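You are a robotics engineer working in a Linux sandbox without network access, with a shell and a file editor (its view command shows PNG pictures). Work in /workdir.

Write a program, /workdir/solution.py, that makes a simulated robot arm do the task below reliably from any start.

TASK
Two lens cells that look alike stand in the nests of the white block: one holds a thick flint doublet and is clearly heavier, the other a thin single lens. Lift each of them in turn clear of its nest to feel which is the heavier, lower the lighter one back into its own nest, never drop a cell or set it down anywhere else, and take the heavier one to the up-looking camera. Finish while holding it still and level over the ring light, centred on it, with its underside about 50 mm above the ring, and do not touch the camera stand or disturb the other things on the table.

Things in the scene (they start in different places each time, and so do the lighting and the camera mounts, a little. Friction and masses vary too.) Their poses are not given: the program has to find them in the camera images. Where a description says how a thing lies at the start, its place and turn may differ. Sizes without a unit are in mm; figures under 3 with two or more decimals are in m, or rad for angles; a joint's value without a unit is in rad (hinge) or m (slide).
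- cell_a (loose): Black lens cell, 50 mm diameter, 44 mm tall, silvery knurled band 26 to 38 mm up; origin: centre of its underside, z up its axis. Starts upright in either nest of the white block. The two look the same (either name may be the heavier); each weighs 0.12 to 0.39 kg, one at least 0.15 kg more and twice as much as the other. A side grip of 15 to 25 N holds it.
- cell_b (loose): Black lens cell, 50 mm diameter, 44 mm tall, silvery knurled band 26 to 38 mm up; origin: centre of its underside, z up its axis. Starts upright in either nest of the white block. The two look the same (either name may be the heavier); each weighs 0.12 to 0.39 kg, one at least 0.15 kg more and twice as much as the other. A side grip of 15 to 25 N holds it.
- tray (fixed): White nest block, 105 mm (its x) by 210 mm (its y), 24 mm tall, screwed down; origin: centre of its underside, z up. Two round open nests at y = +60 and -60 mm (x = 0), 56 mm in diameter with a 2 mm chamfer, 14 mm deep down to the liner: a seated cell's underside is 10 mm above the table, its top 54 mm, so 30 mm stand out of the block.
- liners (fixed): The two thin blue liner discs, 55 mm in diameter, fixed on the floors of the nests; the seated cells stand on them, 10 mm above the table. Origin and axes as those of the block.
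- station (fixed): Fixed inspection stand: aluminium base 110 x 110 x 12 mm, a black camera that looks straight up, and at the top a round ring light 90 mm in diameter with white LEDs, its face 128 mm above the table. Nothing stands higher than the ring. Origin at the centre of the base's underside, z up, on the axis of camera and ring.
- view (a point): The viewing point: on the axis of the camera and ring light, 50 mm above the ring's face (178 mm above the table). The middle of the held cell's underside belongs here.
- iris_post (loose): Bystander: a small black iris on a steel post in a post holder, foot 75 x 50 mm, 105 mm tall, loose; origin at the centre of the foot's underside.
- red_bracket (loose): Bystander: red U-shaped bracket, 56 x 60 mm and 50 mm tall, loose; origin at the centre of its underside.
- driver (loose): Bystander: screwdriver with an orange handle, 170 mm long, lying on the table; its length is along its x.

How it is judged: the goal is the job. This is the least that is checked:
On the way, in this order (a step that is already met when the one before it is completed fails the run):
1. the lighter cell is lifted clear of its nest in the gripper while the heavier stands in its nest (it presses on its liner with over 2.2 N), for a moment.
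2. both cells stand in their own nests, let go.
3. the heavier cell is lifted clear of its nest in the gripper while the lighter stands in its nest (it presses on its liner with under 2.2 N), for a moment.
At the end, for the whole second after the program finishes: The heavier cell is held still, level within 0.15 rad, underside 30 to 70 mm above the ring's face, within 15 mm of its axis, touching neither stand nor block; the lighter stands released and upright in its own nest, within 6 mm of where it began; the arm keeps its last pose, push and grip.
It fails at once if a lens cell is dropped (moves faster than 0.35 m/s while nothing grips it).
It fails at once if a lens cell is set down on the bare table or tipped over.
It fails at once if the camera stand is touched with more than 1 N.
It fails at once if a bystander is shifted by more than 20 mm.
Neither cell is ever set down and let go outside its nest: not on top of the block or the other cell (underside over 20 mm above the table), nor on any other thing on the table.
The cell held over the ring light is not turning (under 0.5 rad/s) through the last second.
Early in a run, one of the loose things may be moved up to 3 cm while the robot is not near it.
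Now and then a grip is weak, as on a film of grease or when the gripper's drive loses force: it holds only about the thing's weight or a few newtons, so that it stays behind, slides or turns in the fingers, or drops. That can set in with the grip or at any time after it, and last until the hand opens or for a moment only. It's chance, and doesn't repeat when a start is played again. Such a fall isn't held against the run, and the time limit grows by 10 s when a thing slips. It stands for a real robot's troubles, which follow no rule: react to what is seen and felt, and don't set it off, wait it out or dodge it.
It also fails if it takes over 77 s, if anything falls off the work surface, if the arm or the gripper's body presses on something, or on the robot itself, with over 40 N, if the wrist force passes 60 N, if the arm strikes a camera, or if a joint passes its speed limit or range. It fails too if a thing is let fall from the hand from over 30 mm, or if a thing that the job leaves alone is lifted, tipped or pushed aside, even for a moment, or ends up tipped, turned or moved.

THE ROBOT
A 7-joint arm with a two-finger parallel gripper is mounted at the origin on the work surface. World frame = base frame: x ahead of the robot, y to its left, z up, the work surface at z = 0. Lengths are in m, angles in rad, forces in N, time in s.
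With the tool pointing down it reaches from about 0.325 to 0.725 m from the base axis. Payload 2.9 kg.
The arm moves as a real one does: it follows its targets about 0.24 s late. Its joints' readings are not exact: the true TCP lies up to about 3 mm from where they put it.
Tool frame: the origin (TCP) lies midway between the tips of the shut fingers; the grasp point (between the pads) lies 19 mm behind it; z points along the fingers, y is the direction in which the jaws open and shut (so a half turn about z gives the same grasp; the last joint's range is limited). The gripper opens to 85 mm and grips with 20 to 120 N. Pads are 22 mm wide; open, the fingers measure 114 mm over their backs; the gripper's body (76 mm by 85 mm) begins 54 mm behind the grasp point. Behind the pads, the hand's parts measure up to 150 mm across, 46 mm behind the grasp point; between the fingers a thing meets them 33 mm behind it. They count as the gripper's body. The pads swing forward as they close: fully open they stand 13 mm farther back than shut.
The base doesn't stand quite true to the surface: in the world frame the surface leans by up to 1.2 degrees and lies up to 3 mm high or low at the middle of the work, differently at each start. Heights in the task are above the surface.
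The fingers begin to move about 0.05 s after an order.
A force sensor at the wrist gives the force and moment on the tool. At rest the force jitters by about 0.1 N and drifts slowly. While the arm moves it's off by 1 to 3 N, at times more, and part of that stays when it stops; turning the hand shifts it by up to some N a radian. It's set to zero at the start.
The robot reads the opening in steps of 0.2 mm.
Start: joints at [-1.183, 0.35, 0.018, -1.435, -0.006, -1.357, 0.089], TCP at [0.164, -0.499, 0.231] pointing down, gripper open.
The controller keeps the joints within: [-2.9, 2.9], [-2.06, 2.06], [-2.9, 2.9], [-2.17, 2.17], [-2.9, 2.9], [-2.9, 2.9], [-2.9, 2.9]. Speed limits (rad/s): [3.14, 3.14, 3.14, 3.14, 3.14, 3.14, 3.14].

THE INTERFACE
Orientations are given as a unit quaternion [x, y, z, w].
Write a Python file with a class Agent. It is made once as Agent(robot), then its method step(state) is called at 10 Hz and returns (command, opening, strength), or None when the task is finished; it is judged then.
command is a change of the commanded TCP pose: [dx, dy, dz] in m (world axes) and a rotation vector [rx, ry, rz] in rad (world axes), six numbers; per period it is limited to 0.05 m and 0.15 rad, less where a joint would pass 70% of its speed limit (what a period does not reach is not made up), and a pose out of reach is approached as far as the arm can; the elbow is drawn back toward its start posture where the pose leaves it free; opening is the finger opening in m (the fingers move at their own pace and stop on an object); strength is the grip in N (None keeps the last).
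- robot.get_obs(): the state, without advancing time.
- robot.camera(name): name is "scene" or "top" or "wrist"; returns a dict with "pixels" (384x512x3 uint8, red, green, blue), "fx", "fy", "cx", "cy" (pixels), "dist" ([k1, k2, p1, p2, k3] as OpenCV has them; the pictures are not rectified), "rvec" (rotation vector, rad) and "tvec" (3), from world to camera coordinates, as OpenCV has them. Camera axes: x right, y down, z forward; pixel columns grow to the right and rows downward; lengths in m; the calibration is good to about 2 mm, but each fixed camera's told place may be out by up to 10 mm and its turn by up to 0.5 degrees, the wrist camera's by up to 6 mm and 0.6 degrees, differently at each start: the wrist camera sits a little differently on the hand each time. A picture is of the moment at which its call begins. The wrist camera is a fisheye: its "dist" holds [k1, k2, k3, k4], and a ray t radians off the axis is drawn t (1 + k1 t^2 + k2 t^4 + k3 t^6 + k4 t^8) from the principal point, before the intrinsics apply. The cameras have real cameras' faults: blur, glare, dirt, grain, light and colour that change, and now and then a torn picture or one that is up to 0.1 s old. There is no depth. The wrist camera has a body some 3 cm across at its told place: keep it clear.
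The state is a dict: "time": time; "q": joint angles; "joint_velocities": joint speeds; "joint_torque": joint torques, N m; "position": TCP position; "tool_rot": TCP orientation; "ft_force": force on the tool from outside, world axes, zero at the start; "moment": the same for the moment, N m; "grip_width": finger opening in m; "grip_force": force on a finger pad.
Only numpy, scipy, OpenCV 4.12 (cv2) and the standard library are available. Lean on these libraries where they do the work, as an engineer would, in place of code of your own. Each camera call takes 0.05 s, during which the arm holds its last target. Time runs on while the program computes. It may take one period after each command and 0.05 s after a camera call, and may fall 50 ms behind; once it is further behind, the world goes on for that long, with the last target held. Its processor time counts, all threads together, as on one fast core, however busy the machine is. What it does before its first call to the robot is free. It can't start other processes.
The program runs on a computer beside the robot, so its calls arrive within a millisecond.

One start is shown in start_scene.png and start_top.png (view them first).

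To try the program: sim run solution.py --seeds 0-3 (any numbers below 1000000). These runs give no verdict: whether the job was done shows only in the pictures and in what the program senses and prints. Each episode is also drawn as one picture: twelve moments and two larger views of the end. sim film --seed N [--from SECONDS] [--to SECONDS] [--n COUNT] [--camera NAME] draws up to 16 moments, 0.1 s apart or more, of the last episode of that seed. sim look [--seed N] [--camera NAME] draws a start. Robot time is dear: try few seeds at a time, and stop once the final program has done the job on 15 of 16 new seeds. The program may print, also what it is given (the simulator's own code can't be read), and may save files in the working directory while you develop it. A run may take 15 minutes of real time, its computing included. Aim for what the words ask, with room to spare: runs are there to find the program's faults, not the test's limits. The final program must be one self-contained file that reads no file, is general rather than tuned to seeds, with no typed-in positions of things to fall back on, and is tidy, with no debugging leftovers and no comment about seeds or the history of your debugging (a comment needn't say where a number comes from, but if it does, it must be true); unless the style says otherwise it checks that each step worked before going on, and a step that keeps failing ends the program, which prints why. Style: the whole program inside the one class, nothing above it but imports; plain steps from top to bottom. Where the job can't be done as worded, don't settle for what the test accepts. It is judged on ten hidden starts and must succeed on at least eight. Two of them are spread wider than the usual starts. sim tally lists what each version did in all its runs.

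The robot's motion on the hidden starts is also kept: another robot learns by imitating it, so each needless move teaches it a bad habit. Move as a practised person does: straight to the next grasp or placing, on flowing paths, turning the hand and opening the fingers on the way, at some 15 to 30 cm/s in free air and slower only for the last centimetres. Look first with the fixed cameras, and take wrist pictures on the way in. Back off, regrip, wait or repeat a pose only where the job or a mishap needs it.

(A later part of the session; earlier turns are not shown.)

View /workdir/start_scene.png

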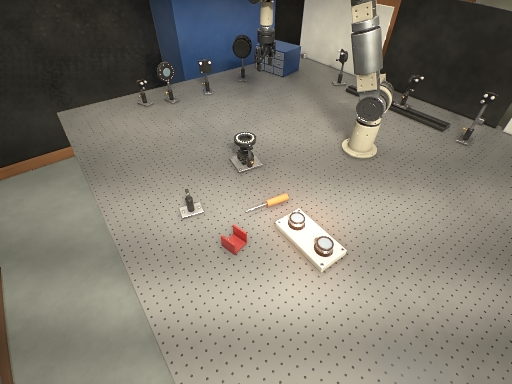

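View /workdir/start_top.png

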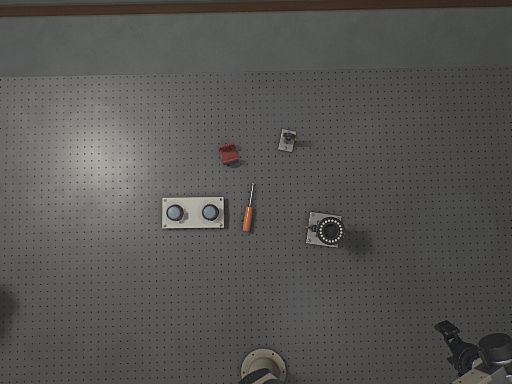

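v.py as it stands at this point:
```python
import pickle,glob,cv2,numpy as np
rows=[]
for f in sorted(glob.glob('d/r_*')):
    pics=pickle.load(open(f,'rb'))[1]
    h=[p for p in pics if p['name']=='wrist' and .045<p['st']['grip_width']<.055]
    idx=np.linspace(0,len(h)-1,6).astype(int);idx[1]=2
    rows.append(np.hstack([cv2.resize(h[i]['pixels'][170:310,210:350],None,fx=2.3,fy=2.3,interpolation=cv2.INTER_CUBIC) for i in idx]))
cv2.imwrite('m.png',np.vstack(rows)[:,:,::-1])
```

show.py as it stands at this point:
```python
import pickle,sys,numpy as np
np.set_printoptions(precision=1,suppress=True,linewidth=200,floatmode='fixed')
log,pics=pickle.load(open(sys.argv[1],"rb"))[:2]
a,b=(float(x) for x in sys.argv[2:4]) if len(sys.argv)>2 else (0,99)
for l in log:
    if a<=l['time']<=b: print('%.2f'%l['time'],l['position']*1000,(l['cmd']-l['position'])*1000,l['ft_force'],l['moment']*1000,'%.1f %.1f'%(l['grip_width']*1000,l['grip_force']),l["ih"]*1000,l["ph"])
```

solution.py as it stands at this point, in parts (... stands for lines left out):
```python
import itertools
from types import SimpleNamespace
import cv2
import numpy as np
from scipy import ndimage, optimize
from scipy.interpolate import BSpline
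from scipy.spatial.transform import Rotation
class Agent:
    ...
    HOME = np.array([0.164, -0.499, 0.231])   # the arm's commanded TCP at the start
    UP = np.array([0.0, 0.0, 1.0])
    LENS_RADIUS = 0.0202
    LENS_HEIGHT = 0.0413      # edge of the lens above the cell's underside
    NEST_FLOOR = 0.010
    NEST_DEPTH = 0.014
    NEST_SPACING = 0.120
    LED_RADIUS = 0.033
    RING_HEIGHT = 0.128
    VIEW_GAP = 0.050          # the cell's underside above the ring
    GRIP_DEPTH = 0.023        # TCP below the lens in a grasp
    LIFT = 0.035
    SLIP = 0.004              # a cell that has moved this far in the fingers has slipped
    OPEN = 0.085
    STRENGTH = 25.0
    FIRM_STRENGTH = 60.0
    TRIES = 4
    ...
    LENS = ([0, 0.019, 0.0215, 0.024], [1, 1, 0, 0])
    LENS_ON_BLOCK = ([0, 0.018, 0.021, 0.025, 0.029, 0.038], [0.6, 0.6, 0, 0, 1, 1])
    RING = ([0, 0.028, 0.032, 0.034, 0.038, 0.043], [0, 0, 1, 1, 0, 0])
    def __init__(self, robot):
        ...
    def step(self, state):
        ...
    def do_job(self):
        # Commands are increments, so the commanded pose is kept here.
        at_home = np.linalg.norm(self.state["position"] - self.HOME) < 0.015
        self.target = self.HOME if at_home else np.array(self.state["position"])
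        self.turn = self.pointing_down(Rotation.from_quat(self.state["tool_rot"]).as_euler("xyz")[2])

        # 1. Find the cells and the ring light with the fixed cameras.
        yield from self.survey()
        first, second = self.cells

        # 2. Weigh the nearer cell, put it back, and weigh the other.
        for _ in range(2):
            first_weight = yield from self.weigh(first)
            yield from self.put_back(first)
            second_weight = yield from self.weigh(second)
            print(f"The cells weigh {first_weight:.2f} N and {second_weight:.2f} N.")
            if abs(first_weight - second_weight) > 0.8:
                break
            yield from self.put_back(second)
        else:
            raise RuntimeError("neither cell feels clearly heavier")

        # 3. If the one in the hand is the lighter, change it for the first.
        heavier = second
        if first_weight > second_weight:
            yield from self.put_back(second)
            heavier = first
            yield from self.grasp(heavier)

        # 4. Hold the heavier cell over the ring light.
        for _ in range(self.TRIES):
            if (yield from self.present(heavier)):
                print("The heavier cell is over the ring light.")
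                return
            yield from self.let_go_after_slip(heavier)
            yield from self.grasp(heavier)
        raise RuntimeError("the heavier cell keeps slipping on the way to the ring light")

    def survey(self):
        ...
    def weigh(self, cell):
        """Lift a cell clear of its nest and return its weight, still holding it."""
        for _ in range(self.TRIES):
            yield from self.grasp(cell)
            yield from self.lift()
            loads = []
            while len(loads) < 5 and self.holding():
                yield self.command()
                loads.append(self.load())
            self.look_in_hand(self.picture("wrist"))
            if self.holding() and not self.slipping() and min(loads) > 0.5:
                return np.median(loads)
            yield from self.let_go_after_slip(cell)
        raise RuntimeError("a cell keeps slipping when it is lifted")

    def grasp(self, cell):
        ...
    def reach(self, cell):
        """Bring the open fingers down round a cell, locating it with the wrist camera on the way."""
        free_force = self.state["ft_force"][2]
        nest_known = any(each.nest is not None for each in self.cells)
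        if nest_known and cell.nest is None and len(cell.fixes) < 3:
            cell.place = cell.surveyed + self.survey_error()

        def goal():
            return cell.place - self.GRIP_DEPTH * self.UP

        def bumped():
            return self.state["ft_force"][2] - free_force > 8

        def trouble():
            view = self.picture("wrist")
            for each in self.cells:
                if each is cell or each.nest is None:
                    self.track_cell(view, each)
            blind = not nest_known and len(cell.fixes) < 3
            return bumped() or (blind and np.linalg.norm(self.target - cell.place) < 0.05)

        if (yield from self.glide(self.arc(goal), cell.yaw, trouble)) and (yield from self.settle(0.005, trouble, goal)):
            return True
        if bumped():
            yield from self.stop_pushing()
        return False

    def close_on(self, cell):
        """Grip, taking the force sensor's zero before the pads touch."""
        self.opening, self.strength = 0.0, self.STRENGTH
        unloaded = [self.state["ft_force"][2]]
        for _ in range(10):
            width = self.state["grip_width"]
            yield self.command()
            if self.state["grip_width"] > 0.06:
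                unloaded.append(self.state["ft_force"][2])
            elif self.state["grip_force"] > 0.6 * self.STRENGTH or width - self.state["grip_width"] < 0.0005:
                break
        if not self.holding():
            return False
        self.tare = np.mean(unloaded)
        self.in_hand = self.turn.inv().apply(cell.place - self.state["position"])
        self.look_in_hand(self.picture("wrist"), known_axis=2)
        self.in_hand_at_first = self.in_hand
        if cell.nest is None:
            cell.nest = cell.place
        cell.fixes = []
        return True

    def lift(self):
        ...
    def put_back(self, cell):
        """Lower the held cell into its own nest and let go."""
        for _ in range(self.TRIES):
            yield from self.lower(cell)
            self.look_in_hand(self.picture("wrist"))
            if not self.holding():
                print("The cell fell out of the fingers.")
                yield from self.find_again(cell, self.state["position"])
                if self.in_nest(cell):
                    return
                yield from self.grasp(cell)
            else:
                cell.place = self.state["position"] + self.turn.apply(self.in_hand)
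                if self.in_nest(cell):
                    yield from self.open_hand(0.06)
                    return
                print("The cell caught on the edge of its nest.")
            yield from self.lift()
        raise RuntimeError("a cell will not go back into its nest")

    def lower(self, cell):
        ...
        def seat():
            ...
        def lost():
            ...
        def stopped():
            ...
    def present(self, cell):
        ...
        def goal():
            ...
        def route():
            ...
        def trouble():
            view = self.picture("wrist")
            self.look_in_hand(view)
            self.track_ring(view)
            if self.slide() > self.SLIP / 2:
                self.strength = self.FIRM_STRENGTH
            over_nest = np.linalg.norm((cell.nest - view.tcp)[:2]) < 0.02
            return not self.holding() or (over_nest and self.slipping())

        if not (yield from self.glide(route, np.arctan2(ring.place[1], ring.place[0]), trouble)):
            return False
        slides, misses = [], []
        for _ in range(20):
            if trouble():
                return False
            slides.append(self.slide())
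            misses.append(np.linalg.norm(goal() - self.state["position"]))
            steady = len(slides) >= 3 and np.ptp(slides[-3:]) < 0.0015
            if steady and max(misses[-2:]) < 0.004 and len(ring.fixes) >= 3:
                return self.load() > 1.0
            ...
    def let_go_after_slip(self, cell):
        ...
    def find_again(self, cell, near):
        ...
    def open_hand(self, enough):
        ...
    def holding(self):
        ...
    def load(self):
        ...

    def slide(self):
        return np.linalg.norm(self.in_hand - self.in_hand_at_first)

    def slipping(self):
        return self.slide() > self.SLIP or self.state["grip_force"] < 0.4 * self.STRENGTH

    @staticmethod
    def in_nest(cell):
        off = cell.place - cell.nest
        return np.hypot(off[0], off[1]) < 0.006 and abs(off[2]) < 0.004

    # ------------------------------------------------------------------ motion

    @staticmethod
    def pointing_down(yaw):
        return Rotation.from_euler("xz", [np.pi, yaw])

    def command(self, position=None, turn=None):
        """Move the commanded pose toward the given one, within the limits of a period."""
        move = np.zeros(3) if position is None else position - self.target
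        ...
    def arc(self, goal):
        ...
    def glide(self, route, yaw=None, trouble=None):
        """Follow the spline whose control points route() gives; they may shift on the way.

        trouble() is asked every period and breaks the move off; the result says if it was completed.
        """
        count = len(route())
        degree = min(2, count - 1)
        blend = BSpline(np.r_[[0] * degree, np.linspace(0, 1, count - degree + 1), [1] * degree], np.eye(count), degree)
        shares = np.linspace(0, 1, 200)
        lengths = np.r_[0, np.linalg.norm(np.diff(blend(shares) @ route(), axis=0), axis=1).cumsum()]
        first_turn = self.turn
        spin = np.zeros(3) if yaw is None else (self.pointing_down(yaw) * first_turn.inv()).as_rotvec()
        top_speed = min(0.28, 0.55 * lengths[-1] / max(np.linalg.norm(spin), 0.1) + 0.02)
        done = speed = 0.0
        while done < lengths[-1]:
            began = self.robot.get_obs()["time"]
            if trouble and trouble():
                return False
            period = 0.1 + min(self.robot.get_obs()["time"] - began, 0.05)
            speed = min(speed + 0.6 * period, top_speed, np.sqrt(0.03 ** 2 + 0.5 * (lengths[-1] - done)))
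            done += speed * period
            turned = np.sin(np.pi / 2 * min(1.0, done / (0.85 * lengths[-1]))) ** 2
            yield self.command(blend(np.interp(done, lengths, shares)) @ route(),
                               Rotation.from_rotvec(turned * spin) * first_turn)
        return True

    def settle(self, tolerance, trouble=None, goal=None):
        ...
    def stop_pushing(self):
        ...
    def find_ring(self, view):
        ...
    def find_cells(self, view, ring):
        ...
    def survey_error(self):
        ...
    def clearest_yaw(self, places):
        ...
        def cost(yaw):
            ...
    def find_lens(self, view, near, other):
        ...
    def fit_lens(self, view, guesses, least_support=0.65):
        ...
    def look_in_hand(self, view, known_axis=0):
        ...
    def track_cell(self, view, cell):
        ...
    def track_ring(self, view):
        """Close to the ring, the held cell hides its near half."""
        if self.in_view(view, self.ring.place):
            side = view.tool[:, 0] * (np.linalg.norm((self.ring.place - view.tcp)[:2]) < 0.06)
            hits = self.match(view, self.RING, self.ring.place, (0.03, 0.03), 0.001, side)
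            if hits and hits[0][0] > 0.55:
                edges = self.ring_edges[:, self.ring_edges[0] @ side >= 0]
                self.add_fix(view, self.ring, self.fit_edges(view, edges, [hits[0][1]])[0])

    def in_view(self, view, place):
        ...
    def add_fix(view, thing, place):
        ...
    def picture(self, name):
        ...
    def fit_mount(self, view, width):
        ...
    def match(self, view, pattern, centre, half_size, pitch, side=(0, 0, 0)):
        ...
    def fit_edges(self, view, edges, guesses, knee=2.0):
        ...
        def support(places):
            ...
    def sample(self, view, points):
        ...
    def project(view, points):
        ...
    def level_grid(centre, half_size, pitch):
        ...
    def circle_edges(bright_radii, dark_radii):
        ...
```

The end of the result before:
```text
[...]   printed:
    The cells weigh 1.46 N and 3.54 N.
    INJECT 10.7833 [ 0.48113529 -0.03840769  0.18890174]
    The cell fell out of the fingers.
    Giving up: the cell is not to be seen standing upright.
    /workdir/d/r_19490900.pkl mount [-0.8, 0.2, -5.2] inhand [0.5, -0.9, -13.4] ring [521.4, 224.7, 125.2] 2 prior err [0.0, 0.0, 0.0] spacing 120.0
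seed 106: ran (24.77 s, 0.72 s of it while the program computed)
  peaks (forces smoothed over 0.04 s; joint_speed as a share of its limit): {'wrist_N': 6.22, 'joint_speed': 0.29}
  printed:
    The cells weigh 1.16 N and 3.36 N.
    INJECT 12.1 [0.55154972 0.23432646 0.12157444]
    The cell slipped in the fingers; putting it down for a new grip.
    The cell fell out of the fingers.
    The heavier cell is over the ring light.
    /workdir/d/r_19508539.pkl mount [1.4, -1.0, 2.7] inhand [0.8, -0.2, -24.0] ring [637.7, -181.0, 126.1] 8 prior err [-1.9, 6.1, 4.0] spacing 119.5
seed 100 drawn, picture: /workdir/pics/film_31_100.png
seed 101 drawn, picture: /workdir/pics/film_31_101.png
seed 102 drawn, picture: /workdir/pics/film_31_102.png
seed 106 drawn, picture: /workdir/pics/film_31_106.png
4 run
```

```bash
cd /workdir; cat > v.py <<'E'
import cv2,numpy as np,pickle
rows=[]
for s,f in [(100,'19489964'),(101,'19489120'),(102,'19490900')]:
    im=cv2.imread(f'pics/film_31_{s}.png')[675:]
    pics=pickle.load(open(f'd/r_{f}.pkl','rb'))[1]
    p=cv2.resize(cv2.imdecode(pics[-3]['pixels'],1)[:,:,::-1],(600,im.shape[0]))
    rows.append(np.hstack([im,p]))
cv2.imwrite('m.png',np.vstack(rows))
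E
python3 v.py; python3 show.py d/r_19489120.pkl 3.5 8; sim film --seed 101 --from 12.1 --to 13.6 --camera scene
```

View /workdir/m.png

```text
3.55 [420.4 112.2 131.1] [  7.1  18.2 -79.9] [-0.3  0.0  0.4] [189.2   3.8 -45.7] 85.0 0.0 [0.0 0.0 0.0] weigh/grasp/reach/glide
3.70 [427.3 125.9 103.7] [  0.5   3.9 -68.3] [-0.8 -1.0  0.3] [ 62.3  -5.4 -49.4] 85.0 0.0 [0.0 0.0 0.0] weigh/grasp/reach/glide
3.85 [429.9 126.0  75.8] [ -1.9   3.8 -50.6] [-0.3 -0.7  0.3] [ 39.4  -6.8 -55.2] 85.0 0.0 [0.0 0.0 0.0] weigh/grasp/reach/glide
4.00 [430.8 125.8  54.1] [ -2.8   3.9 -29.3] [-0.5 -0.7 -0.5] [ 33.3 -11.8 -49.9] 85.0 0.0 [0.0 0.0 0.0] weigh/grasp/reach/settle
4.15 [429.9 127.1  38.1] [ -2.0   2.5 -13.7] [ 0.5 -1.4 -0.6] [ 26.4 -20.8 -50.9] 85.0 0.0 [0.0 0.0 0.0] weigh/grasp/reach/settle
4.30 [428.8 128.6  29.9] [-0.9  1.0 -5.9] [-0.3 -0.9 -0.1] [ 26.2 -21.2 -37.8] 85.0 0.0 [0.0 0.0 0.0] weigh/grasp/reach/settle
4.45 [428.3 128.6  26.5] [-0.4  1.1 -2.5] [-0.4 -0.9 -0.4] [ 33.5 -14.8 -45.5] 85.0 0.0 [0.0 0.0 0.0] weigh/grasp/close_on
4.60 [426.4 128.6  24.4] [ 1.4  1.0 -0.4] [-0.4 -1.0  0.0] [ 30.1 -19.3 -43.2] 79.4 0.0 [0.0 0.0 0.0] weigh/grasp/close_on
4.70 [425.1 128.4  23.4] [2.8 1.2 0.6] [-0.7 -1.3 -0.1] [ 22.1   4.7 -44.5] 65.8 0.0 [0.0 0.0 0.0] weigh/grasp/close_on
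4.80 [425.7 128.8  23.5] [2.1 0.8 0.4] [-0.4 -0.9 -0.1] [ 25.5 -22.7 -43.4] 51.1 0.0 [0.0 0.0 0.0] weigh/grasp/close_on
4.90 [426.2 129.1  23.8] [1.6 0.6 6.1] [-0.4 -1.1  0.1] [-36.3   5.6 -44.9] 48.9 26.3 [  2.0  -0.7 -22.8] weigh/lift/glide
5.05 [426.5 129.4  23.9] [ 1.4  0.3 18.0] [-0.3 -1.1 -1.4] [ 16.3 -23.9 -40.7] 48.9 26.2 [  2.0  -0.7 -22.8] weigh/lift/glide
5.15 [427.5 130.2  24.9] [ 0.4 -0.5 26.7] [-0.3 -1.1 -1.4] [ 34.5 -31.7 -56.0] 48.9 26.2 [  2.0  -0.7 -22.8] weigh/lift/glide
5.25 [426.5 129.8  28.8] [ 1.4 -0.1 29.5] [-0.4 -1.3 -1.8] [ 11.8   0.1 -52.3] 48.9 26.1 [  2.0  -0.7 -22.8] weigh/lift/glide
5.35 [427.1 129.8  37.6] [ 0.8 -0.1 21.3] [ 0.0 -1.2 -1.2] [ 21.4 -26.6 -53.8] 48.9 26.1 [  2.0  -0.7 -22.8] weigh/lift/glide
5.45 [427.6 129.8  46.6] [ 0.3 -0.2 12.4] [-0.2 -1.6 -1.1] [ 27.2 -13.9 -46.4] 48.9 26.1 [  2.0  -0.7 -22.8] weigh/lift/settle
5.55 [427.7 129.9  52.8] [ 0.2 -0.2  6.1] [-0.1 -1.7 -1.5] [ 25.2 -18.7 -49.8] 48.9 26.1 [  2.0  -0.7 -22.8] weigh/lift/settle
5.65 [427.6 129.8  56.1] [ 0.3 -0.2  2.8] [-0.1 -1.0 -1.1] [ 21.0 -18.9 -45.8] 48.9 26.1 [  2.0  -0.7 -22.8] weigh
5.75 [427.4 129.8  57.7] [ 0.5 -0.1  1.2] [-0.2 -0.7 -1.2] [ 20.7 -19.2 -49.8] 48.9 26.1 [  2.0  -0.7 -22.8] weigh
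5.85 [427.4 129.8  58.5] [ 0.5 -0.1  0.4] [-0.3 -1.0 -1.3] [ 20.9 -22.2 -48.6] 48.9 26.1 [  2.0  -0.7 -22.8] weigh
5.95 [427.5 129.8  59.2] [ 0.4 -0.1 -0.3] [-0.8 -1.2 -1.0] [ 22.0 -24.7 -48.3] 48.9 26.1 [  2.0  -0.7 -22.8] weigh
6.05 [427.7 129.8  59.9] [ 0.2 -0.2 -0.9] [-0.6 -0.8 -1.0] [ 20.0 -19.5 -46.4] 48.9 26.1 [  2.0  -0.7 -22.8] weigh
6.15 [427.9 129.9  60.5] [-0.6 -0.7 -7.5] [-0.6 -1.1 -0.8] [ 29.9 -22.9 -43.4] 48.9 26.1 [  2.0  -0.7 -22.6] put_back/lower/glide
6.30 [428.1 130.0  61.1] [ -1.6  -1.5 -16.4] [-0.2 -0.7 -0.7] [ 28.4 -40.3 -46.0] 48.9 26.2 [  2.0  -0.7 -22.6] put_back/lower/glide
6.40 [427.0 129.8  58.9] [ -0.8  -1.6 -18.0] [-0.6 -1.4 -1.0] [ 16.0  13.2 -46.1] 48.9 26.2 [  2.0  -0.7 -22.6] put_back/lower/glide
6.50 [428.5 131.0  55.0] [ -2.4  -2.8 -14.1] [-0.2 -1.4 -1.3] [ 16.8 -29.6 -44.2] 48.9 26.2 [  2.0  -0.7 -22.6] put_back/lower
6.60 [428.6 132.8  49.7] [-2.4 -4.6 -8.8] [-0.9 -0.4 -1.6] [124.4  -1.3 -50.6] 48.9 26.1 [  2.0  -0.7 -22.6] put_back/lower
6.70 [427.0 131.7  45.5] [-0.9 -3.5 -4.6] [-0.3 -0.5 -1.0] [ 24.8 -22.4 -42.4] 48.9 26.1 [  2.0  -0.7 -22.6] put_back/lower
6.80 [426.7 129.4  43.3] [-0.5 -1.2 -7.4] [-0.3 -1.1 -1.1] [ -4.8 -17.7 -39.3] 48.9 26.2 [  2.0  -0.7 -22.6] put_back/lower
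6.90 [426.3 129.2  42.2] [ -0.2  -0.9 -11.2] [-0.4 -1.0 -0.9] [ 17.3 -23.3 -44.2] 48.9 26.1 [  2.0  -0.7 -22.6] put_back/lower
7.00 [426.4 128.9  40.2] [ -0.3  -0.7 -14.3] [-0.1 -0.6 -0.9] [ 28.9 -67.7 -42.4] 48.9 26.2 [  2.0  -0.7 -22.6] put_back/lower
7.10 [425.9 128.7  36.6] [  0.2  -0.4 -13.7] [-0.3 -1.2 -1.0] [ 22.4 -20.5 -47.7] 48.9 26.2 [  2.0  -0.7 -22.6] put_back/lower
7.20 [425.8 128.6  32.4] [ 0.4 -0.3 -9.4] [-0.6 -1.0 -1.0] [ 20.9 -24.9 -49.2] 48.9 26.2 [  2.0  -0.7 -22.6] put_back/lower
7.30 [425.6 128.5  28.4] [ 0.5 -0.3 -5.4] [-0.9 -0.8 -1.2] [ 22.2 -21.7 -45.4] 48.9 26.2 [  2.0  -0.7 -22.6] put_back/lower
7.40 [425.6 128.4  25.7] [ 0.5 -0.2 -2.8] [-1.0 -1.0 -1.2] [ 18.1 -32.1 -44.5] 48.9 26.2 [  2.0  -0.7 -22.6] put_back/lower
7.50 [425.5 128.3  24.3] [ 0.7 -0.1 -1.4] [-0.4 -0.9 -1.4] [ 17.6 -23.2 -37.5] 48.9 26.2 [  2.0  -0.7 -22.8] put_back/open_hand
7.65 [424.8 128.1  23.2] [ 1.4  0.1 -0.3] [-1.0 -1.2 -0.3] [ 21.6   5.8 -50.2] 54.9 0.0 [  2.0  -0.7 -22.8] put_back/open_hand
7.75 [424.3 127.8  22.8] [ 1.7  1.5 13.6] [-0.7 -1.1  0.1] [ 16.4   8.5 -45.7] 69.2 0.0 [  2.0  -0.7 -22.8] weigh/grasp/reach/glide
7.90 [423.6 127.5  22.4] [-0.0 12.1 38.4] [-0.7 -1.2 -0.0] [ 10.5  -2.6 -40.2] 85.0 0.0 [  2.0  -0.7 -22.8] weigh/grasp/reach/glide
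picture: /workdir/pics/part_1_101.png
```

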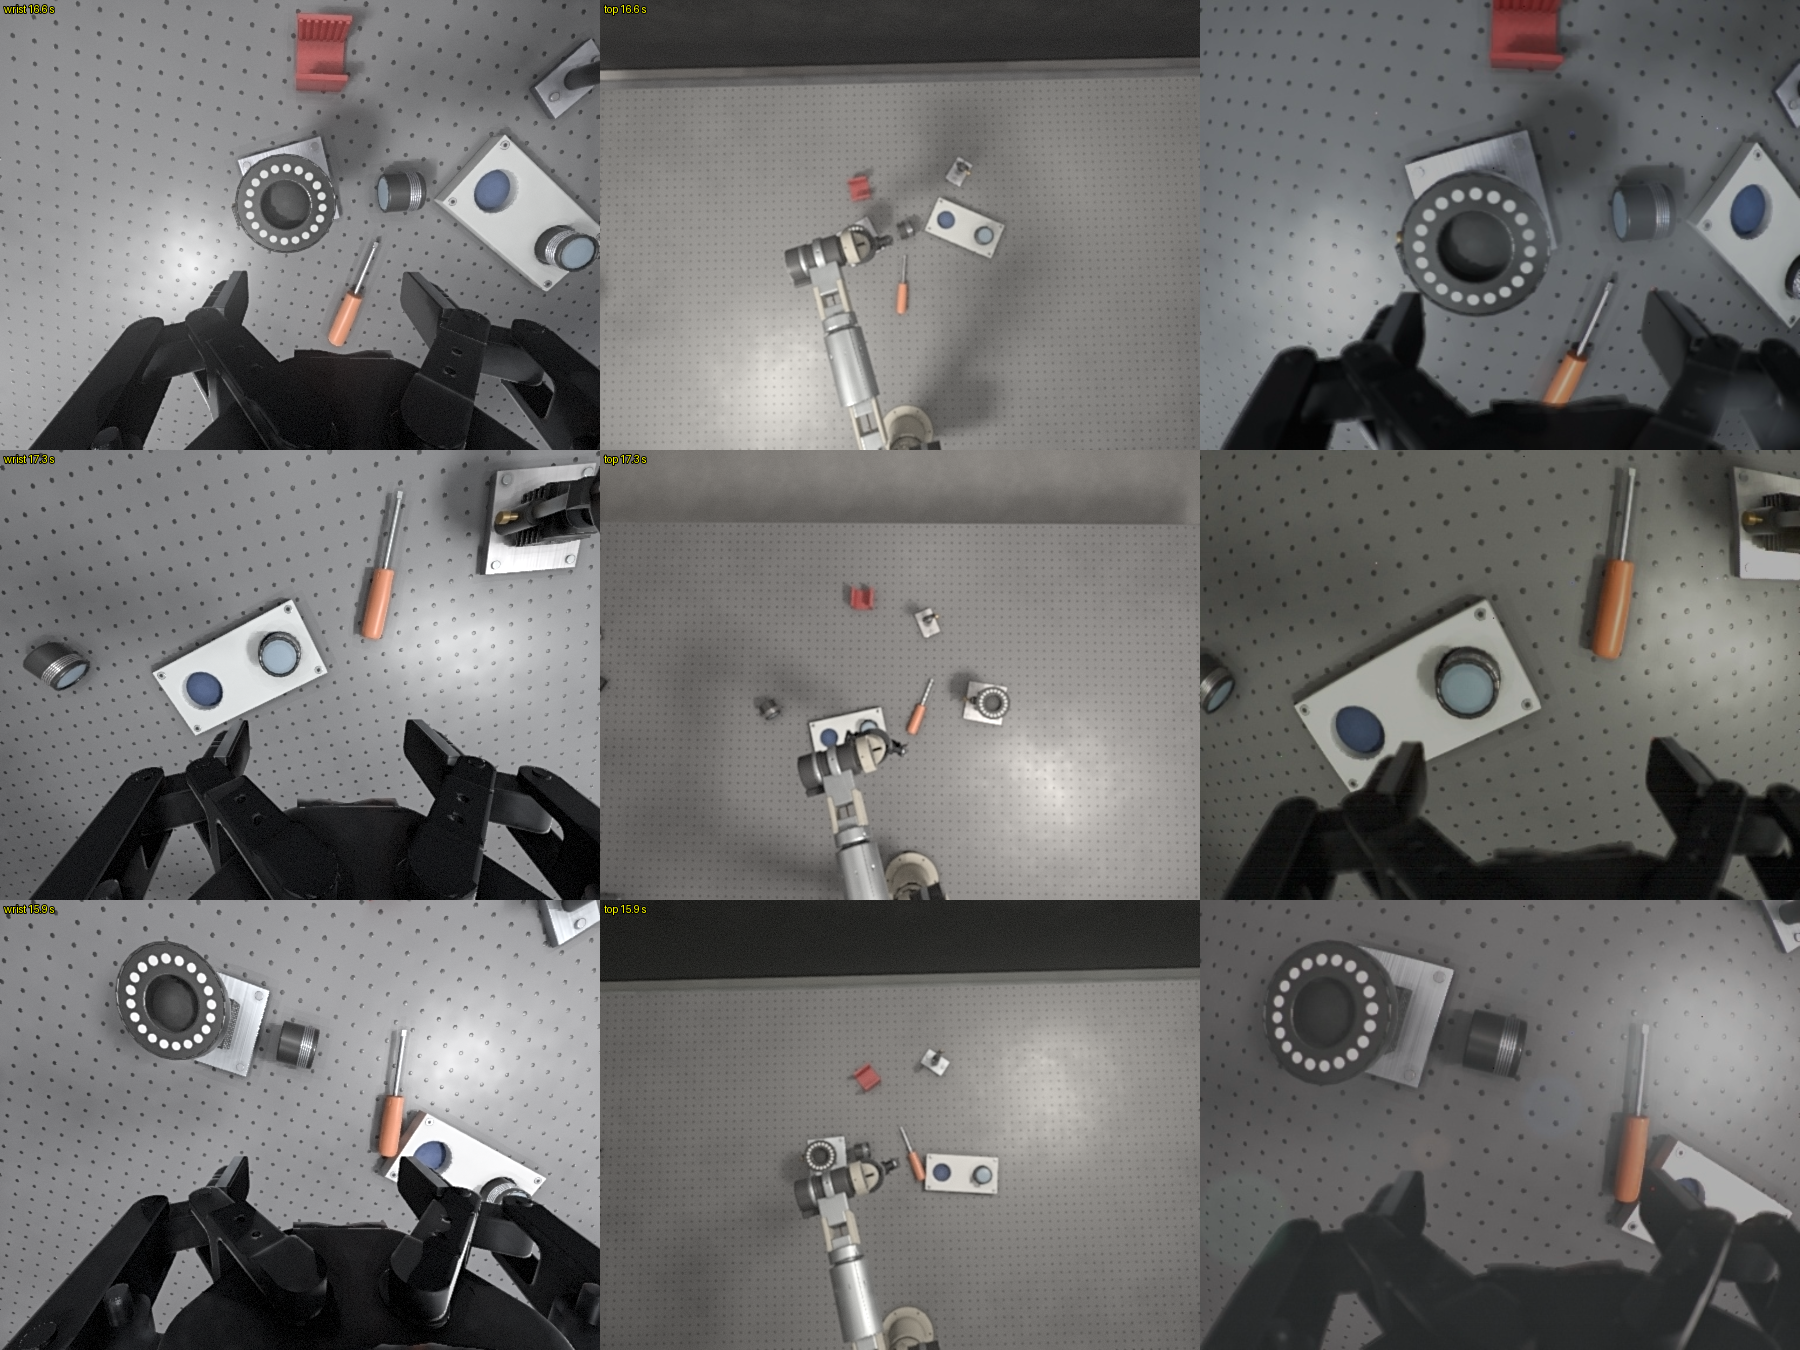

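```bash
cd /workdir; python3 - <<'E'
s=open('solution.py').read()
def rep(a,b,n=1):
    global s
    assert s.count(a)==n,(a,s.count(a))
    s=s.replace(a,b)
rep('''self.turn = self.pointing_down(Rotation.from_quat(self.state["tool_rot"]).as_euler("xyz")[2])''','''self.yaw = Rotation.from_quat(self.state["tool_rot"]).as_euler("xyz")[2]''')
rep('''        # Commands are increments, so the commanded pose is kept here.
''','''        # Commands are increments, so the commanded place and yaw are kept here. Joint friction
        # leaves the first reading some millimetres off the commanded start.
''')
a=s.index('    @staticmethod\n    def pointing_down');b=s.index('    def arc(')
s=s[:a]+'''    def tool(self):
        """The commanded orientation: always straight down."""
        return Rotation.from_euler("xz", [np.pi, self.yaw])

    def command(self, position=None, yaw=None):
        """Move the commanded pose toward the given one, within the limits of a period."""
        move = np.zeros(3) if position is None else position - self.target
        move = move * 0.048 / max(np.linalg.norm(move), 0.048)
        turn = 0.0 if yaw is None else np.clip(yaw - self.yaw, -0.14, 0.14)
        self.target, self.yaw = self.target + move, self.yaw + turn
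        return np.r_[move, 0, 0, turn], self.opening, self.strength

'''+s[b:]
s=s.replace('self.turn.','self.tool().')
rep('''        first_turn = self.turn
        spin = np.zeros(3) if yaw is None else (self.pointing_down(yaw) * first_turn.inv()).as_rotvec()
        top_speed = min(0.28, 0.55 * lengths[-1] / max(np.linalg.norm(spin), 0.1) + 0.02)
''','''        first_yaw, turn = self.yaw, 0.0 if yaw is None else yaw - self.yaw
        top_speed = min(0.28, 0.02 + 0.55 * lengths[-1] / max(abs(turn), 0.01))   # leaves time for the turn
''')
rep('''@ route(),
                               Rotation.from_rotvec(turned * spin) * first_turn)''','''@ route(), first_yaw + turned * turn)''')
rep("min(loads) > 0.5","np.median(loads) > 0.3")
rep("return self.load() > 1.0","return True")
rep('''            hits = self.match(view, self.RING, self.ring.place, (0.03, 0.03), 0.001, side)
''','''            doubt = 0.06 if len(self.ring.fixes) < 3 else 0.02
            hits = self.match(view, self.RING, self.ring.place, (doubt, doubt), 0.0015, side)
''')
open('solution.py','w').write(s)
E
cat > inj.py <<'E'

Base2=Agent
class Agent(Base2):
    done=False
    def step(s,st):
        o=super().step(st)
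        if o is not None and s.log[-1]['ph'].startswith('present') and not s.done:
            if min(np.linalg.norm((st['position']-c.nest)[:2]) for c in s.cells)>0.07 and abs(st['position'][1])<0.22:
                print('INJECT',st['time'],st['position']); s.done=True; o=(o[0],0.055,o[2])
        return o
E
cat solution.py devtail.py inj.py > devinj.py; sim run devinj.py --seeds 2,6,24 
```

```text
seed 2: ran (19.72 s, 0.88 s of it while the program computed)
  peaks (forces smoothed over 0.04 s; joint_speed as a share of its limit): {'wrist_N': 7.6, 'joint_speed': 0.17}
  printed:
    The cells weigh 3.74 N and 1.28 N.
    INJECT 14.55 [ 0.41910379 -0.21033234  0.19134221]
    The cell fell out of the fingers.
    Giving up: the cell is not to be seen standing upright.
    /workdir/d/r_19625802.pkl mount [6.1, -1.4, -0.1] inhand [0.5, -0.9, -14.8] ring [508.2, 232.9, 122.6] 0 prior err [0.0, 0.0, 0.0] spacing 118.7
seed 6: ran (18.59 s, 0.49 s of it while the program computed)
  peaks (forces smoothed over 0.04 s; joint_speed as a share of its limit): {'wrist_N': 5.27, 'joint_speed': 0.15}
  printed:
    The cell fell out of the fingers.
    The cells weigh 1.35 N and 3.31 N.
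    INJECT 13.475 [ 0.64089358 -0.10595127  0.19529413]
    The cell fell out of the fingers.
    Giving up: the cell is not to be seen standing upright.
    /workdir/d/r_19631531.pkl mount [1.6, -2.8, 5.2] inhand [0.9, -1.2, -16.0] ring [636.1, 300.6, 129.1] 0 prior err [0.0, 0.0, 0.0] spacing 119.7
seed 24: ran (24.27 s, 0.57 s of it while the program computed)
  peaks (forces smoothed over 0.04 s; joint_speed as a share of its limit): {'wrist_N': 25.23, 'joint_speed': 0.18}
  printed:
    The cells weigh 3.06 N and 1.43 N.
    The cell slipped in the fingers; putting it down for a new grip.
    INJECT 19.25 [0.49423583 0.16850999 0.19637277]
    The cell fell out of the fingers.
    Giving up: the cell is not to be seen standing upright.
    /workdir/d/r_19628800.pkl mount [-3.1, 4.0, -0.7] inhand [-0.0, 0.0, -13.9] ring [470.3, -255.7, 132.3] 0 prior err [0.0, 0.0, 0.0] spacing 119.5
seed 2 drawn, picture: /workdir/pics/film_34_2.png
seed 6 drawn, picture: /workdir/pics/film_34_6.png
seed 24 drawn, picture: /workdir/pics/film_34_24.png
3 run
```

```bash
cd /workdir; cat > v.py <<'E'
import cv2,numpy as np,pickle
rows=[]
for s,f in [(2,'19625802'),(6,'19631531'),(24,'19628800')]:
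    im=cv2.imread(f'pics/film_34_{s}.png')[675:]
    pics=pickle.load(open(f'd/r_{f}.pkl','rb'))[1]
    p=cv2.resize(cv2.imdecode(pics[-3]['pixels'],1)[:,:,::-1],(600,im.shape[0]))
    rows.append(np.hstack([im,p]))
cv2.imwrite('m.png',np.vstack(rows))
E
python3 v.py; python3 show.py d/r_19628800.pkl 13 18;python3 show.py d/r_19625802.pkl 14.3 18
```

View /workdir/m.png

```text
13.10 [444.1 373.9  34.1] [  6.0 -11.1  37.1] [ 0.4 -0.4  0.0] [ 3.5 -5.7 16.2] 85.0 0.0 [  0.2  -0.1 -21.7] grasp/reach/glide
13.25 [441.6 371.2  35.0] [ 24.8 -41.0  51.7] [ 0.4 -0.2 -1.1] [16.2 -8.6 12.5] 85.0 0.0 [  0.2  -0.1 -21.7] grasp/reach/glide
13.40 [444.6 368.0  53.2] [ 37.1 -68.4  31.4] [ 0.4 -0.0  0.1] [ 70.5 -10.8  21.5] 85.0 0.0 [  0.2  -0.1 -21.7] grasp/reach/glide
13.55 [456.7 348.8  72.9] [ 35.7 -70.7  -2.4] [ 0.5 -1.5 -0.2] [ 16.9 -22.5  14.2] 85.0 0.0 [  0.2  -0.1 -21.7] grasp/reach/glide
13.70 [474.1 322.8  83.1] [ 22.8 -53.5 -32.0] [0.7 0.3 0.3] [ 49.4 -68.5  15.9] 85.0 0.0 [  0.2  -0.1 -21.7] grasp/reach/glide
13.85 [487.4 295.0  80.0] [ 10.4 -27.5 -44.0] [ 1.0 -2.3  0.7] [-5.7  3.5 23.2] 85.0 0.0 [  0.2  -0.1 -21.7] grasp/reach/glide
14.00 [496.6 275.8  68.3] [  1.3  -8.5 -36.1] [ 0.5 -2.2  0.7] [-82.0 -35.0  16.6] 85.0 0.0 [  0.2  -0.1 -21.7] grasp/reach/glide
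14.15 [495.7 273.7  50.3] [  1.9  -6.3 -18.8] [0.3 0.3 0.1] [18.4  1.3 21.0] 85.0 0.0 [  0.2  -0.1 -21.7] grasp/reach/settle
14.30 [495.9 271.4  39.2] [ 1.8 -4.1 -7.9] [ 0.8  0.3 -0.1] [ 3.8 -9.5  9.4] 85.0 0.0 [  0.2  -0.1 -21.7] grasp/reach/settle
14.45 [496.5 269.5  34.4] [ 1.1 -2.3 -3.2] [ 0.6 -0.1  0.2] [ 2.6 -4.9 12.7] 85.0 0.0 [  0.2  -0.1 -21.7] grasp/reach/settle
14.60 [496.9 268.4  32.6] [ 0.7 -1.2 -1.4] [ 0.7 -0.3 -0.1] [  5.9 -14.6  22.7] 85.0 0.0 [  0.2  -0.1 -21.7] grasp/close_on
14.75 [497.1 267.7  32.0] [ 0.5 -0.5 -0.7] [ 0.7 -0.3 -0.2] [ 11.3 -12.5   7.5] 79.4 0.0 [  0.2  -0.1 -21.7] grasp/close_on
14.85 [497.2 267.5  31.7] [ 0.5 -0.3 -0.5] [ 0.6 -0.3 -0.1] [  3.7 -14.3  19.4] 65.8 0.0 [  0.2  -0.1 -21.7] grasp/close_on
14.95 [497.2 267.5  31.6] [ 0.5 -0.2 -0.4] [ 0.6 -0.2 -0.1] [10.5 -9.8 19.5] 51.1 0.0 [  0.2  -0.1 -21.7] grasp/close_on
15.05 [497.3 267.5  31.8] [ 0.3 -0.4 12.9] [ 0.3 -0.2  3.2] [59.7 69.5 23.9] 48.9 27.1 [  0.2  -0.1 -22.3] present/glide
15.25 [497.3 267.5  31.7] [ 0.3 -2.0 39.9] [ 1.4 -0.3 -0.3] [ 24.4 -50.4  16.0] 49.1 21.6 [  0.2  -0.1 -22.4] present/glide
15.40 [494.0 265.5  32.6] [ 3.7  0.9 33.1] [ 1.6 -0.6 -2.0] [ 13.3 -96.0  16.4] 49.7 5.7 [  0.2   0.6 -14.7] let_go_after_slip/put_back/lower/glide
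15.55 [494.3 265.1  50.7] [3.6 2.2 7.8] [ 0.8 -0.1 -1.7] [ -4.5 -14.4  21.8] 47.8 64.2 [  0.2   0.6 -14.7] let_go_after_slip/put_back/lower/glide
15.65 [496.2 266.6  59.8] [ 1.8  1.0 -2.7] [ 0.9 -0.3 -2.3] [ 20.2 -35.8  18.9] 47.8 64.2 [  0.2   0.6 -14.7] let_go_after_slip/put_back/lower/glide
15.75 [496.0 267.4  60.8] [ 2.0  0.2 -3.7] [ 0.8  0.3 -3.5] [86.8 -6.5 19.8] 47.8 64.2 [  0.2   0.6 -14.7] let_go_after_slip/put_back/lower
15.85 [496.2 266.9  60.9] [ 1.8  0.7 -3.8] [ 0.7 -0.4 -3.3] [ 15.1 -30.1  25.4] 47.8 64.2 [  0.2   0.6 -14.7] let_go_after_slip/put_back/lower
15.95 [497.0 267.6  60.9] [ 1.0 -0.1 -8.8] [ 1.0 -0.3 -3.2] [ 53.1 -69.6  21.3] 47.8 64.2 [  0.2   0.6 -14.7] let_go_after_slip/put_back/lower
16.05 [497.6 268.2  60.9] [  0.4  -0.6 -13.8] [ 0.6 -0.5 -3.0] [21.1 10.8 21.1] 47.8 64.2 [  0.2   0.6 -14.7] let_go_after_slip/put_back/lower
16.15 [498.3 268.7  58.9] [ -0.3  -1.2 -16.8] [ 0.1 -0.4 -3.0] [18.7 14.0 22.1] 47.8 64.2 [  0.2   0.6 -14.7] let_go_after_slip/put_back/lower
16.25 [499.5 269.2  55.6] [ -1.5  -1.7 -16.5] [ 0.4 -0.6 -3.0] [10.3  3.8 21.5] 47.8 64.2 [  0.2   0.6 -14.7] let_go_after_slip/put_back/lower
16.35 [499.8 269.3  51.0] [ -1.8  -1.7 -11.9] [ 1.1  0.2 -3.9] [16.9 -9.4 23.4] 47.8 64.2 [  0.2   0.6 -14.7] let_go_after_slip/put_back/lower
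16.45 [499.6 268.8  48.7] [-1.6 -1.2  0.0] [-2.6 -1.5 18.7] [131.7 537.3  22.0] 47.8 66.5 [  0.2   0.6 -14.7] let_go_after_slip/put_back/lower/stop_pushing
16.55 [500.5 268.8  48.6] [-2.5 -1.2  0.2] [-5.0 -1.7 25.4] [210.4 897.4  55.9] 47.8 67.1 [ 0.2  0.9 -9.4] let_go_after_slip/put_back/open_hand
16.70 [500.0 268.5  46.5] [-2.0 -1.0  2.2] [ 0.2  0.5 -1.9] [45.0  9.1 21.1] 53.8 0.0 [ 0.2  0.9 -9.4] let_go_after_slip/put_back/open_hand
16.80 [499.7 268.2  46.5] [  1.4  -0.1 -10.7] [ 2.1  0.8 -1.4] [  70.2 -140.9   16.4] 68.1 0.0 [ 0.2  0.9 -9.4] grasp/reach/glide
16.95 [498.5 267.4  46.9] [  2.7   0.8 -11.9] [ 0.4 -0.9  0.5] [-7.0 11.5 18.5] 84.8 0.0 [ 0.2  0.9 -9.4] grasp/reach/glide
17.10 [499.5 267.0  44.1] [ 1.6  1.2 -9.1] [ 0.5 -0.3 -0.3] [ 10.4 -15.3  18.0] 85.0 0.0 [ 0.2  0.9 -9.4] grasp/reach/settle
17.25 [500.6 268.0  39.1] [-3.8 -1.5 -8.1] [ 0.8 -0.3 -0.3] [  9.1 -30.8  19.7] 85.0 0.0 [ 0.2  0.9 -9.4] grasp/reach/settle
17.40 [500.5 268.4  36.6] [-3.8 -1.8 -5.6] [ 0.4 -0.3 -0.2] [ 18.8 -15.8  20.5] 85.0 0.0 [ 0.2  0.9 -9.4] grasp/reach/settle
17.55 [498.7 267.3  33.7] [-1.9 -0.7 -2.7] [0.6 0.0 0.0] [ 6.8 -5.0 20.5] 85.0 0.0 [ 0.2  0.9 -9.4] grasp/close_on
17.70 [497.3 266.5  31.8] [-0.6  0.1 -0.8] [ 0.8 -0.4 -0.0] [ -0.7 -17.0  17.6] 79.4 0.0 [ 0.2  0.9 -9.4] grasp/close_on
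17.80 [496.7 266.7  31.3] [ 0.0 -0.1 -0.3] [ 0.7 -0.2 -0.1] [  7.1 -11.0  16.6] 65.8 0.0 [ 0.2  0.9 -9.4] grasp/close_on
17.90 [496.4 267.1  31.0] [ 0.4 -0.5 -0.0] [ 0.7 -0.5  0.0] [ 10.0 -10.3  23.4] 51.1 0.0 [ 0.2  0.9 -9.4] grasp/close_on
18.00 [496.5 267.1  31.3] [ 0.3 -0.7 13.2] [ 0.1 -0.1  3.2] [108.1 105.2  26.4] 48.9 27.1 [ -0.0  -0.1 -22.7] present/glide
14.40 [ 412.3 -251.0  189.7] [ 20.7 112.6   2.2] [ 1.4  0.8 -4.7] [ 205.9 -119.0   -2.2] 48.9 27.0 [  0.5  -0.4 -22.1] present/glide
14.55 [ 419.1 -210.3  191.3] [ 22.2 113.0   0.5] [-1.3  1.2 -4.6] [104.6   0.4  -2.9] 48.9 27.0 [  0.5  -0.4 -22.1] present/glide
14.70 [ 427.7 -169.6  192.4] [ 22.0 113.2   6.7] [0.5 1.0 1.5] [ 28.2 -13.8  -3.0] 54.3 0.0 [  0.5  -0.9 -14.8] present/glide
14.85 [ 436.2 -128.9  193.3] [ 21.8 113.6   5.8] [-0.1  1.7 -1.3] [67.6  3.2 -2.4] 49.1 0.0 [  0.5  -0.9 -14.8] present/glide
15.00 [446.1 -88.2 196.9] [11.9 72.8  2.3] [-1.2  0.4  0.4] [46.9  8.7  0.1] 26.8 0.0 [  0.5  -0.9 -14.8] let_go_after_slip/find_again/open_hand
15.15 [452.7 -47.7 198.0] [ 5.3 32.3  1.2] [0.7 3.0 0.2] [150.4 -41.3  -2.3] 17.7 0.0 [  0.5  -0.9 -14.8] let_go_after_slip/find_again/open_hand
15.25 [454.0 -31.8 198.1] [ 4.0 16.4  1.1] [-1.5  1.6 -0.3] [46.7  6.8  1.1] 32.5 0.0 [  0.5  -0.9 -14.8] let_go_after_slip/find_again/open_hand
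15.35 [455.1 -23.2 198.9] [2.9 7.8 0.3] [-0.7  0.6  0.8] [-1.6 14.1 -2.1] 47.4 0.0 [  0.5  -0.9 -14.8] let_go_after_slip/find_again/open_hand
15.45 [456.5 -17.9 200.2] [ 1.5  2.6 -1.0] [-0.2  0.6  0.5] [29.1  5.4 -3.1] 62.1 0.0 [  0.5  -0.9 -14.8] let_go_after_slip/find_again/open_hand
15.55 [457.1 -16.8 201.0] [ 0.9  1.4 -1.8] [-0.4  0.6  0.4] [ 7.8  2.0 -3.3] 76.1 0.0 [  0.5  -0.9 -14.8] let_go_after_slip/find_again/open_hand
15.65 [457.4 -16.6 200.7] [-0.4 -4.7 -1.6] [-0.3  0.5  0.2] [ 1.0  9.3 -1.2] 85.0 0.0 [  0.5  -0.9 -14.8] let_go_after_slip/find_again/glide
15.75 [457.6 -16.8 200.3] [ -2.5 -16.3  -1.2] [-0.5  0.7  0.2] [ 9.9  4.5 -6.2] 85.0 0.0 [  0.5  -0.9 -14.8] let_go_after_slip/find_again/glide
15.85 [457.3 -18.0 199.9] [ -4.9 -31.9  -0.8] [-0.5  1.1  0.3] [31.0  5.4 -4.8] 85.0 0.0 [  0.5  -0.9 -14.8] let_go_after_slip/find_again/glide
15.95 [456.3 -23.3 199.7] [ -6.2 -40.7  -0.5] [0.7 0.3 0.3] [-4.6  8.1  1.0] 85.0 0.0 [  0.5  -0.9 -14.8] let_go_after_slip/find_again/glide
16.05 [454.8 -32.1 199.6] [ -6.5 -43.1  -0.4] [-0.2  0.8  0.2] [27.4  2.9 -0.2] 85.0 0.0 [  0.5  -0.9 -14.8] let_go_after_slip/find_again/glide
16.15 [452.7 -45.0 199.5] [ -5.9 -38.8  -0.3] [-0.9 -0.1 -0.5] [-2.9  9.3 -1.0] 85.0 0.0 [  0.5  -0.9 -14.8] let_go_after_slip/find_again/glide
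16.25 [450.6 -57.7 199.5] [ -4.5 -30.5  -0.3] [-0.4 -0.0  0.3] [-7.3  6.1 -3.5] 85.0 0.0 [  0.5  -0.9 -14.8] let_go_after_slip/find_again/glide
16.35 [448.7 -68.9 199.5] [ -2.6 -19.3  -0.3] [0.4 0.0 0.8] [-16.2  11.8  -0.8] 85.0 0.0 [  0.5  -0.9 -14.8] let_go_after_slip/find_again/settle
16.45 [447.2 -77.8 199.5] [ -1.1 -10.4  -0.3] [-0.4  0.1 -0.4] [-17.7   9.3  -0.7] 85.0 0.0 [  0.5  -0.9 -14.8] let_go_after_slip/find_again/settle
16.55 [446.1 -84.2 199.4] [ 0.0 -4.0 -0.3] [-0.3 -0.3 -0.2] [-19.3  11.8   0.4] 85.0 0.0 [  0.5  -0.9 -14.8] let_go_after_slip/find_again/settle
16.65 [445.4 -88.0 199.4] [ 0.8 -0.2 -0.3] [-0.3  0.1  0.0] [-17.6  14.5  -0.3] 85.0 0.0 [  0.5  -0.9 -14.8] let_go_after_slip/find_again
16.80 [445.2 -89.3 199.5] [ 1.0  1.1 -0.3] [-0.5  0.2 -0.1] [-4.1 11.6 -1.3] 85.0 0.0 [  0.5  -0.9 -14.8] let_go_after_slip/find_again
17.06 [445.9 -86.1 199.5] [-2.0 -2.9  5.0] [-0.1  0.9 -0.1] [40.2  1.5 -0.9] 85.0 0.0 [  0.5  -0.9 -14.8] let_go_after_slip/find_again/glide
17.16 [445.6 -87.0 199.5] [-12.4  -5.3   9.3] [-0.7  0.4 -0.1] [12.3 12.9 -0.4] 85.0 0.0 [  0.5  -0.9 -14.8] let_go_after_slip/find_again/glide
17.26 [445.7 -87.7 200.1] [-21.5  -7.5   9.7] [0.2 0.7 0.2] [  7.1 -32.2   0.3] 85.0 0.0 [  0.5  -0.9 -14.8] let_go_after_slip/find_again/glide
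17.36 [442.9 -89.4 202.8] [-25.0  -7.8   7.2] [-0.2  1.3 -0.4] [ 2.4  0.4 -3.4] 85.0 0.0 [  0.5  -0.9 -14.8] let_go_after_slip/find_again/glide
17.46 [437.2 -92.0 207.4] [-19.7  -5.2   2.6] [-0.3  0.3 -0.6] [ 6.1 10.7  1.4] 85.0 0.0 [  0.5  -0.9 -14.8] let_go_after_slip/find_again/glide
17.56 [429.1 -94.3 209.2] [-11.6  -2.9   0.8] [-0.1  0.7  0.3] [-8.5 28.4 -3.6] 85.0 0.0 [  0.5  -0.9 -14.8] let_go_after_slip/find_again/settle
17.66 [423.0 -95.8 210.0] [-5.5 -1.4 -0.0] [-1.0  0.0  0.1] [-6.8 33.9 -1.3] 85.0 0.0 [  0.5  -0.9 -14.8] let_go_after_slip/find_again/settle
17.76 [419.8 -96.5 210.3] [-2.3 -0.8 -0.3] [-0.6  0.1 -0.5] [-4.6 22.0  2.3] 85.0 0.0 [  0.5  -0.9 -14.8] let_go_after_slip/find_again
```

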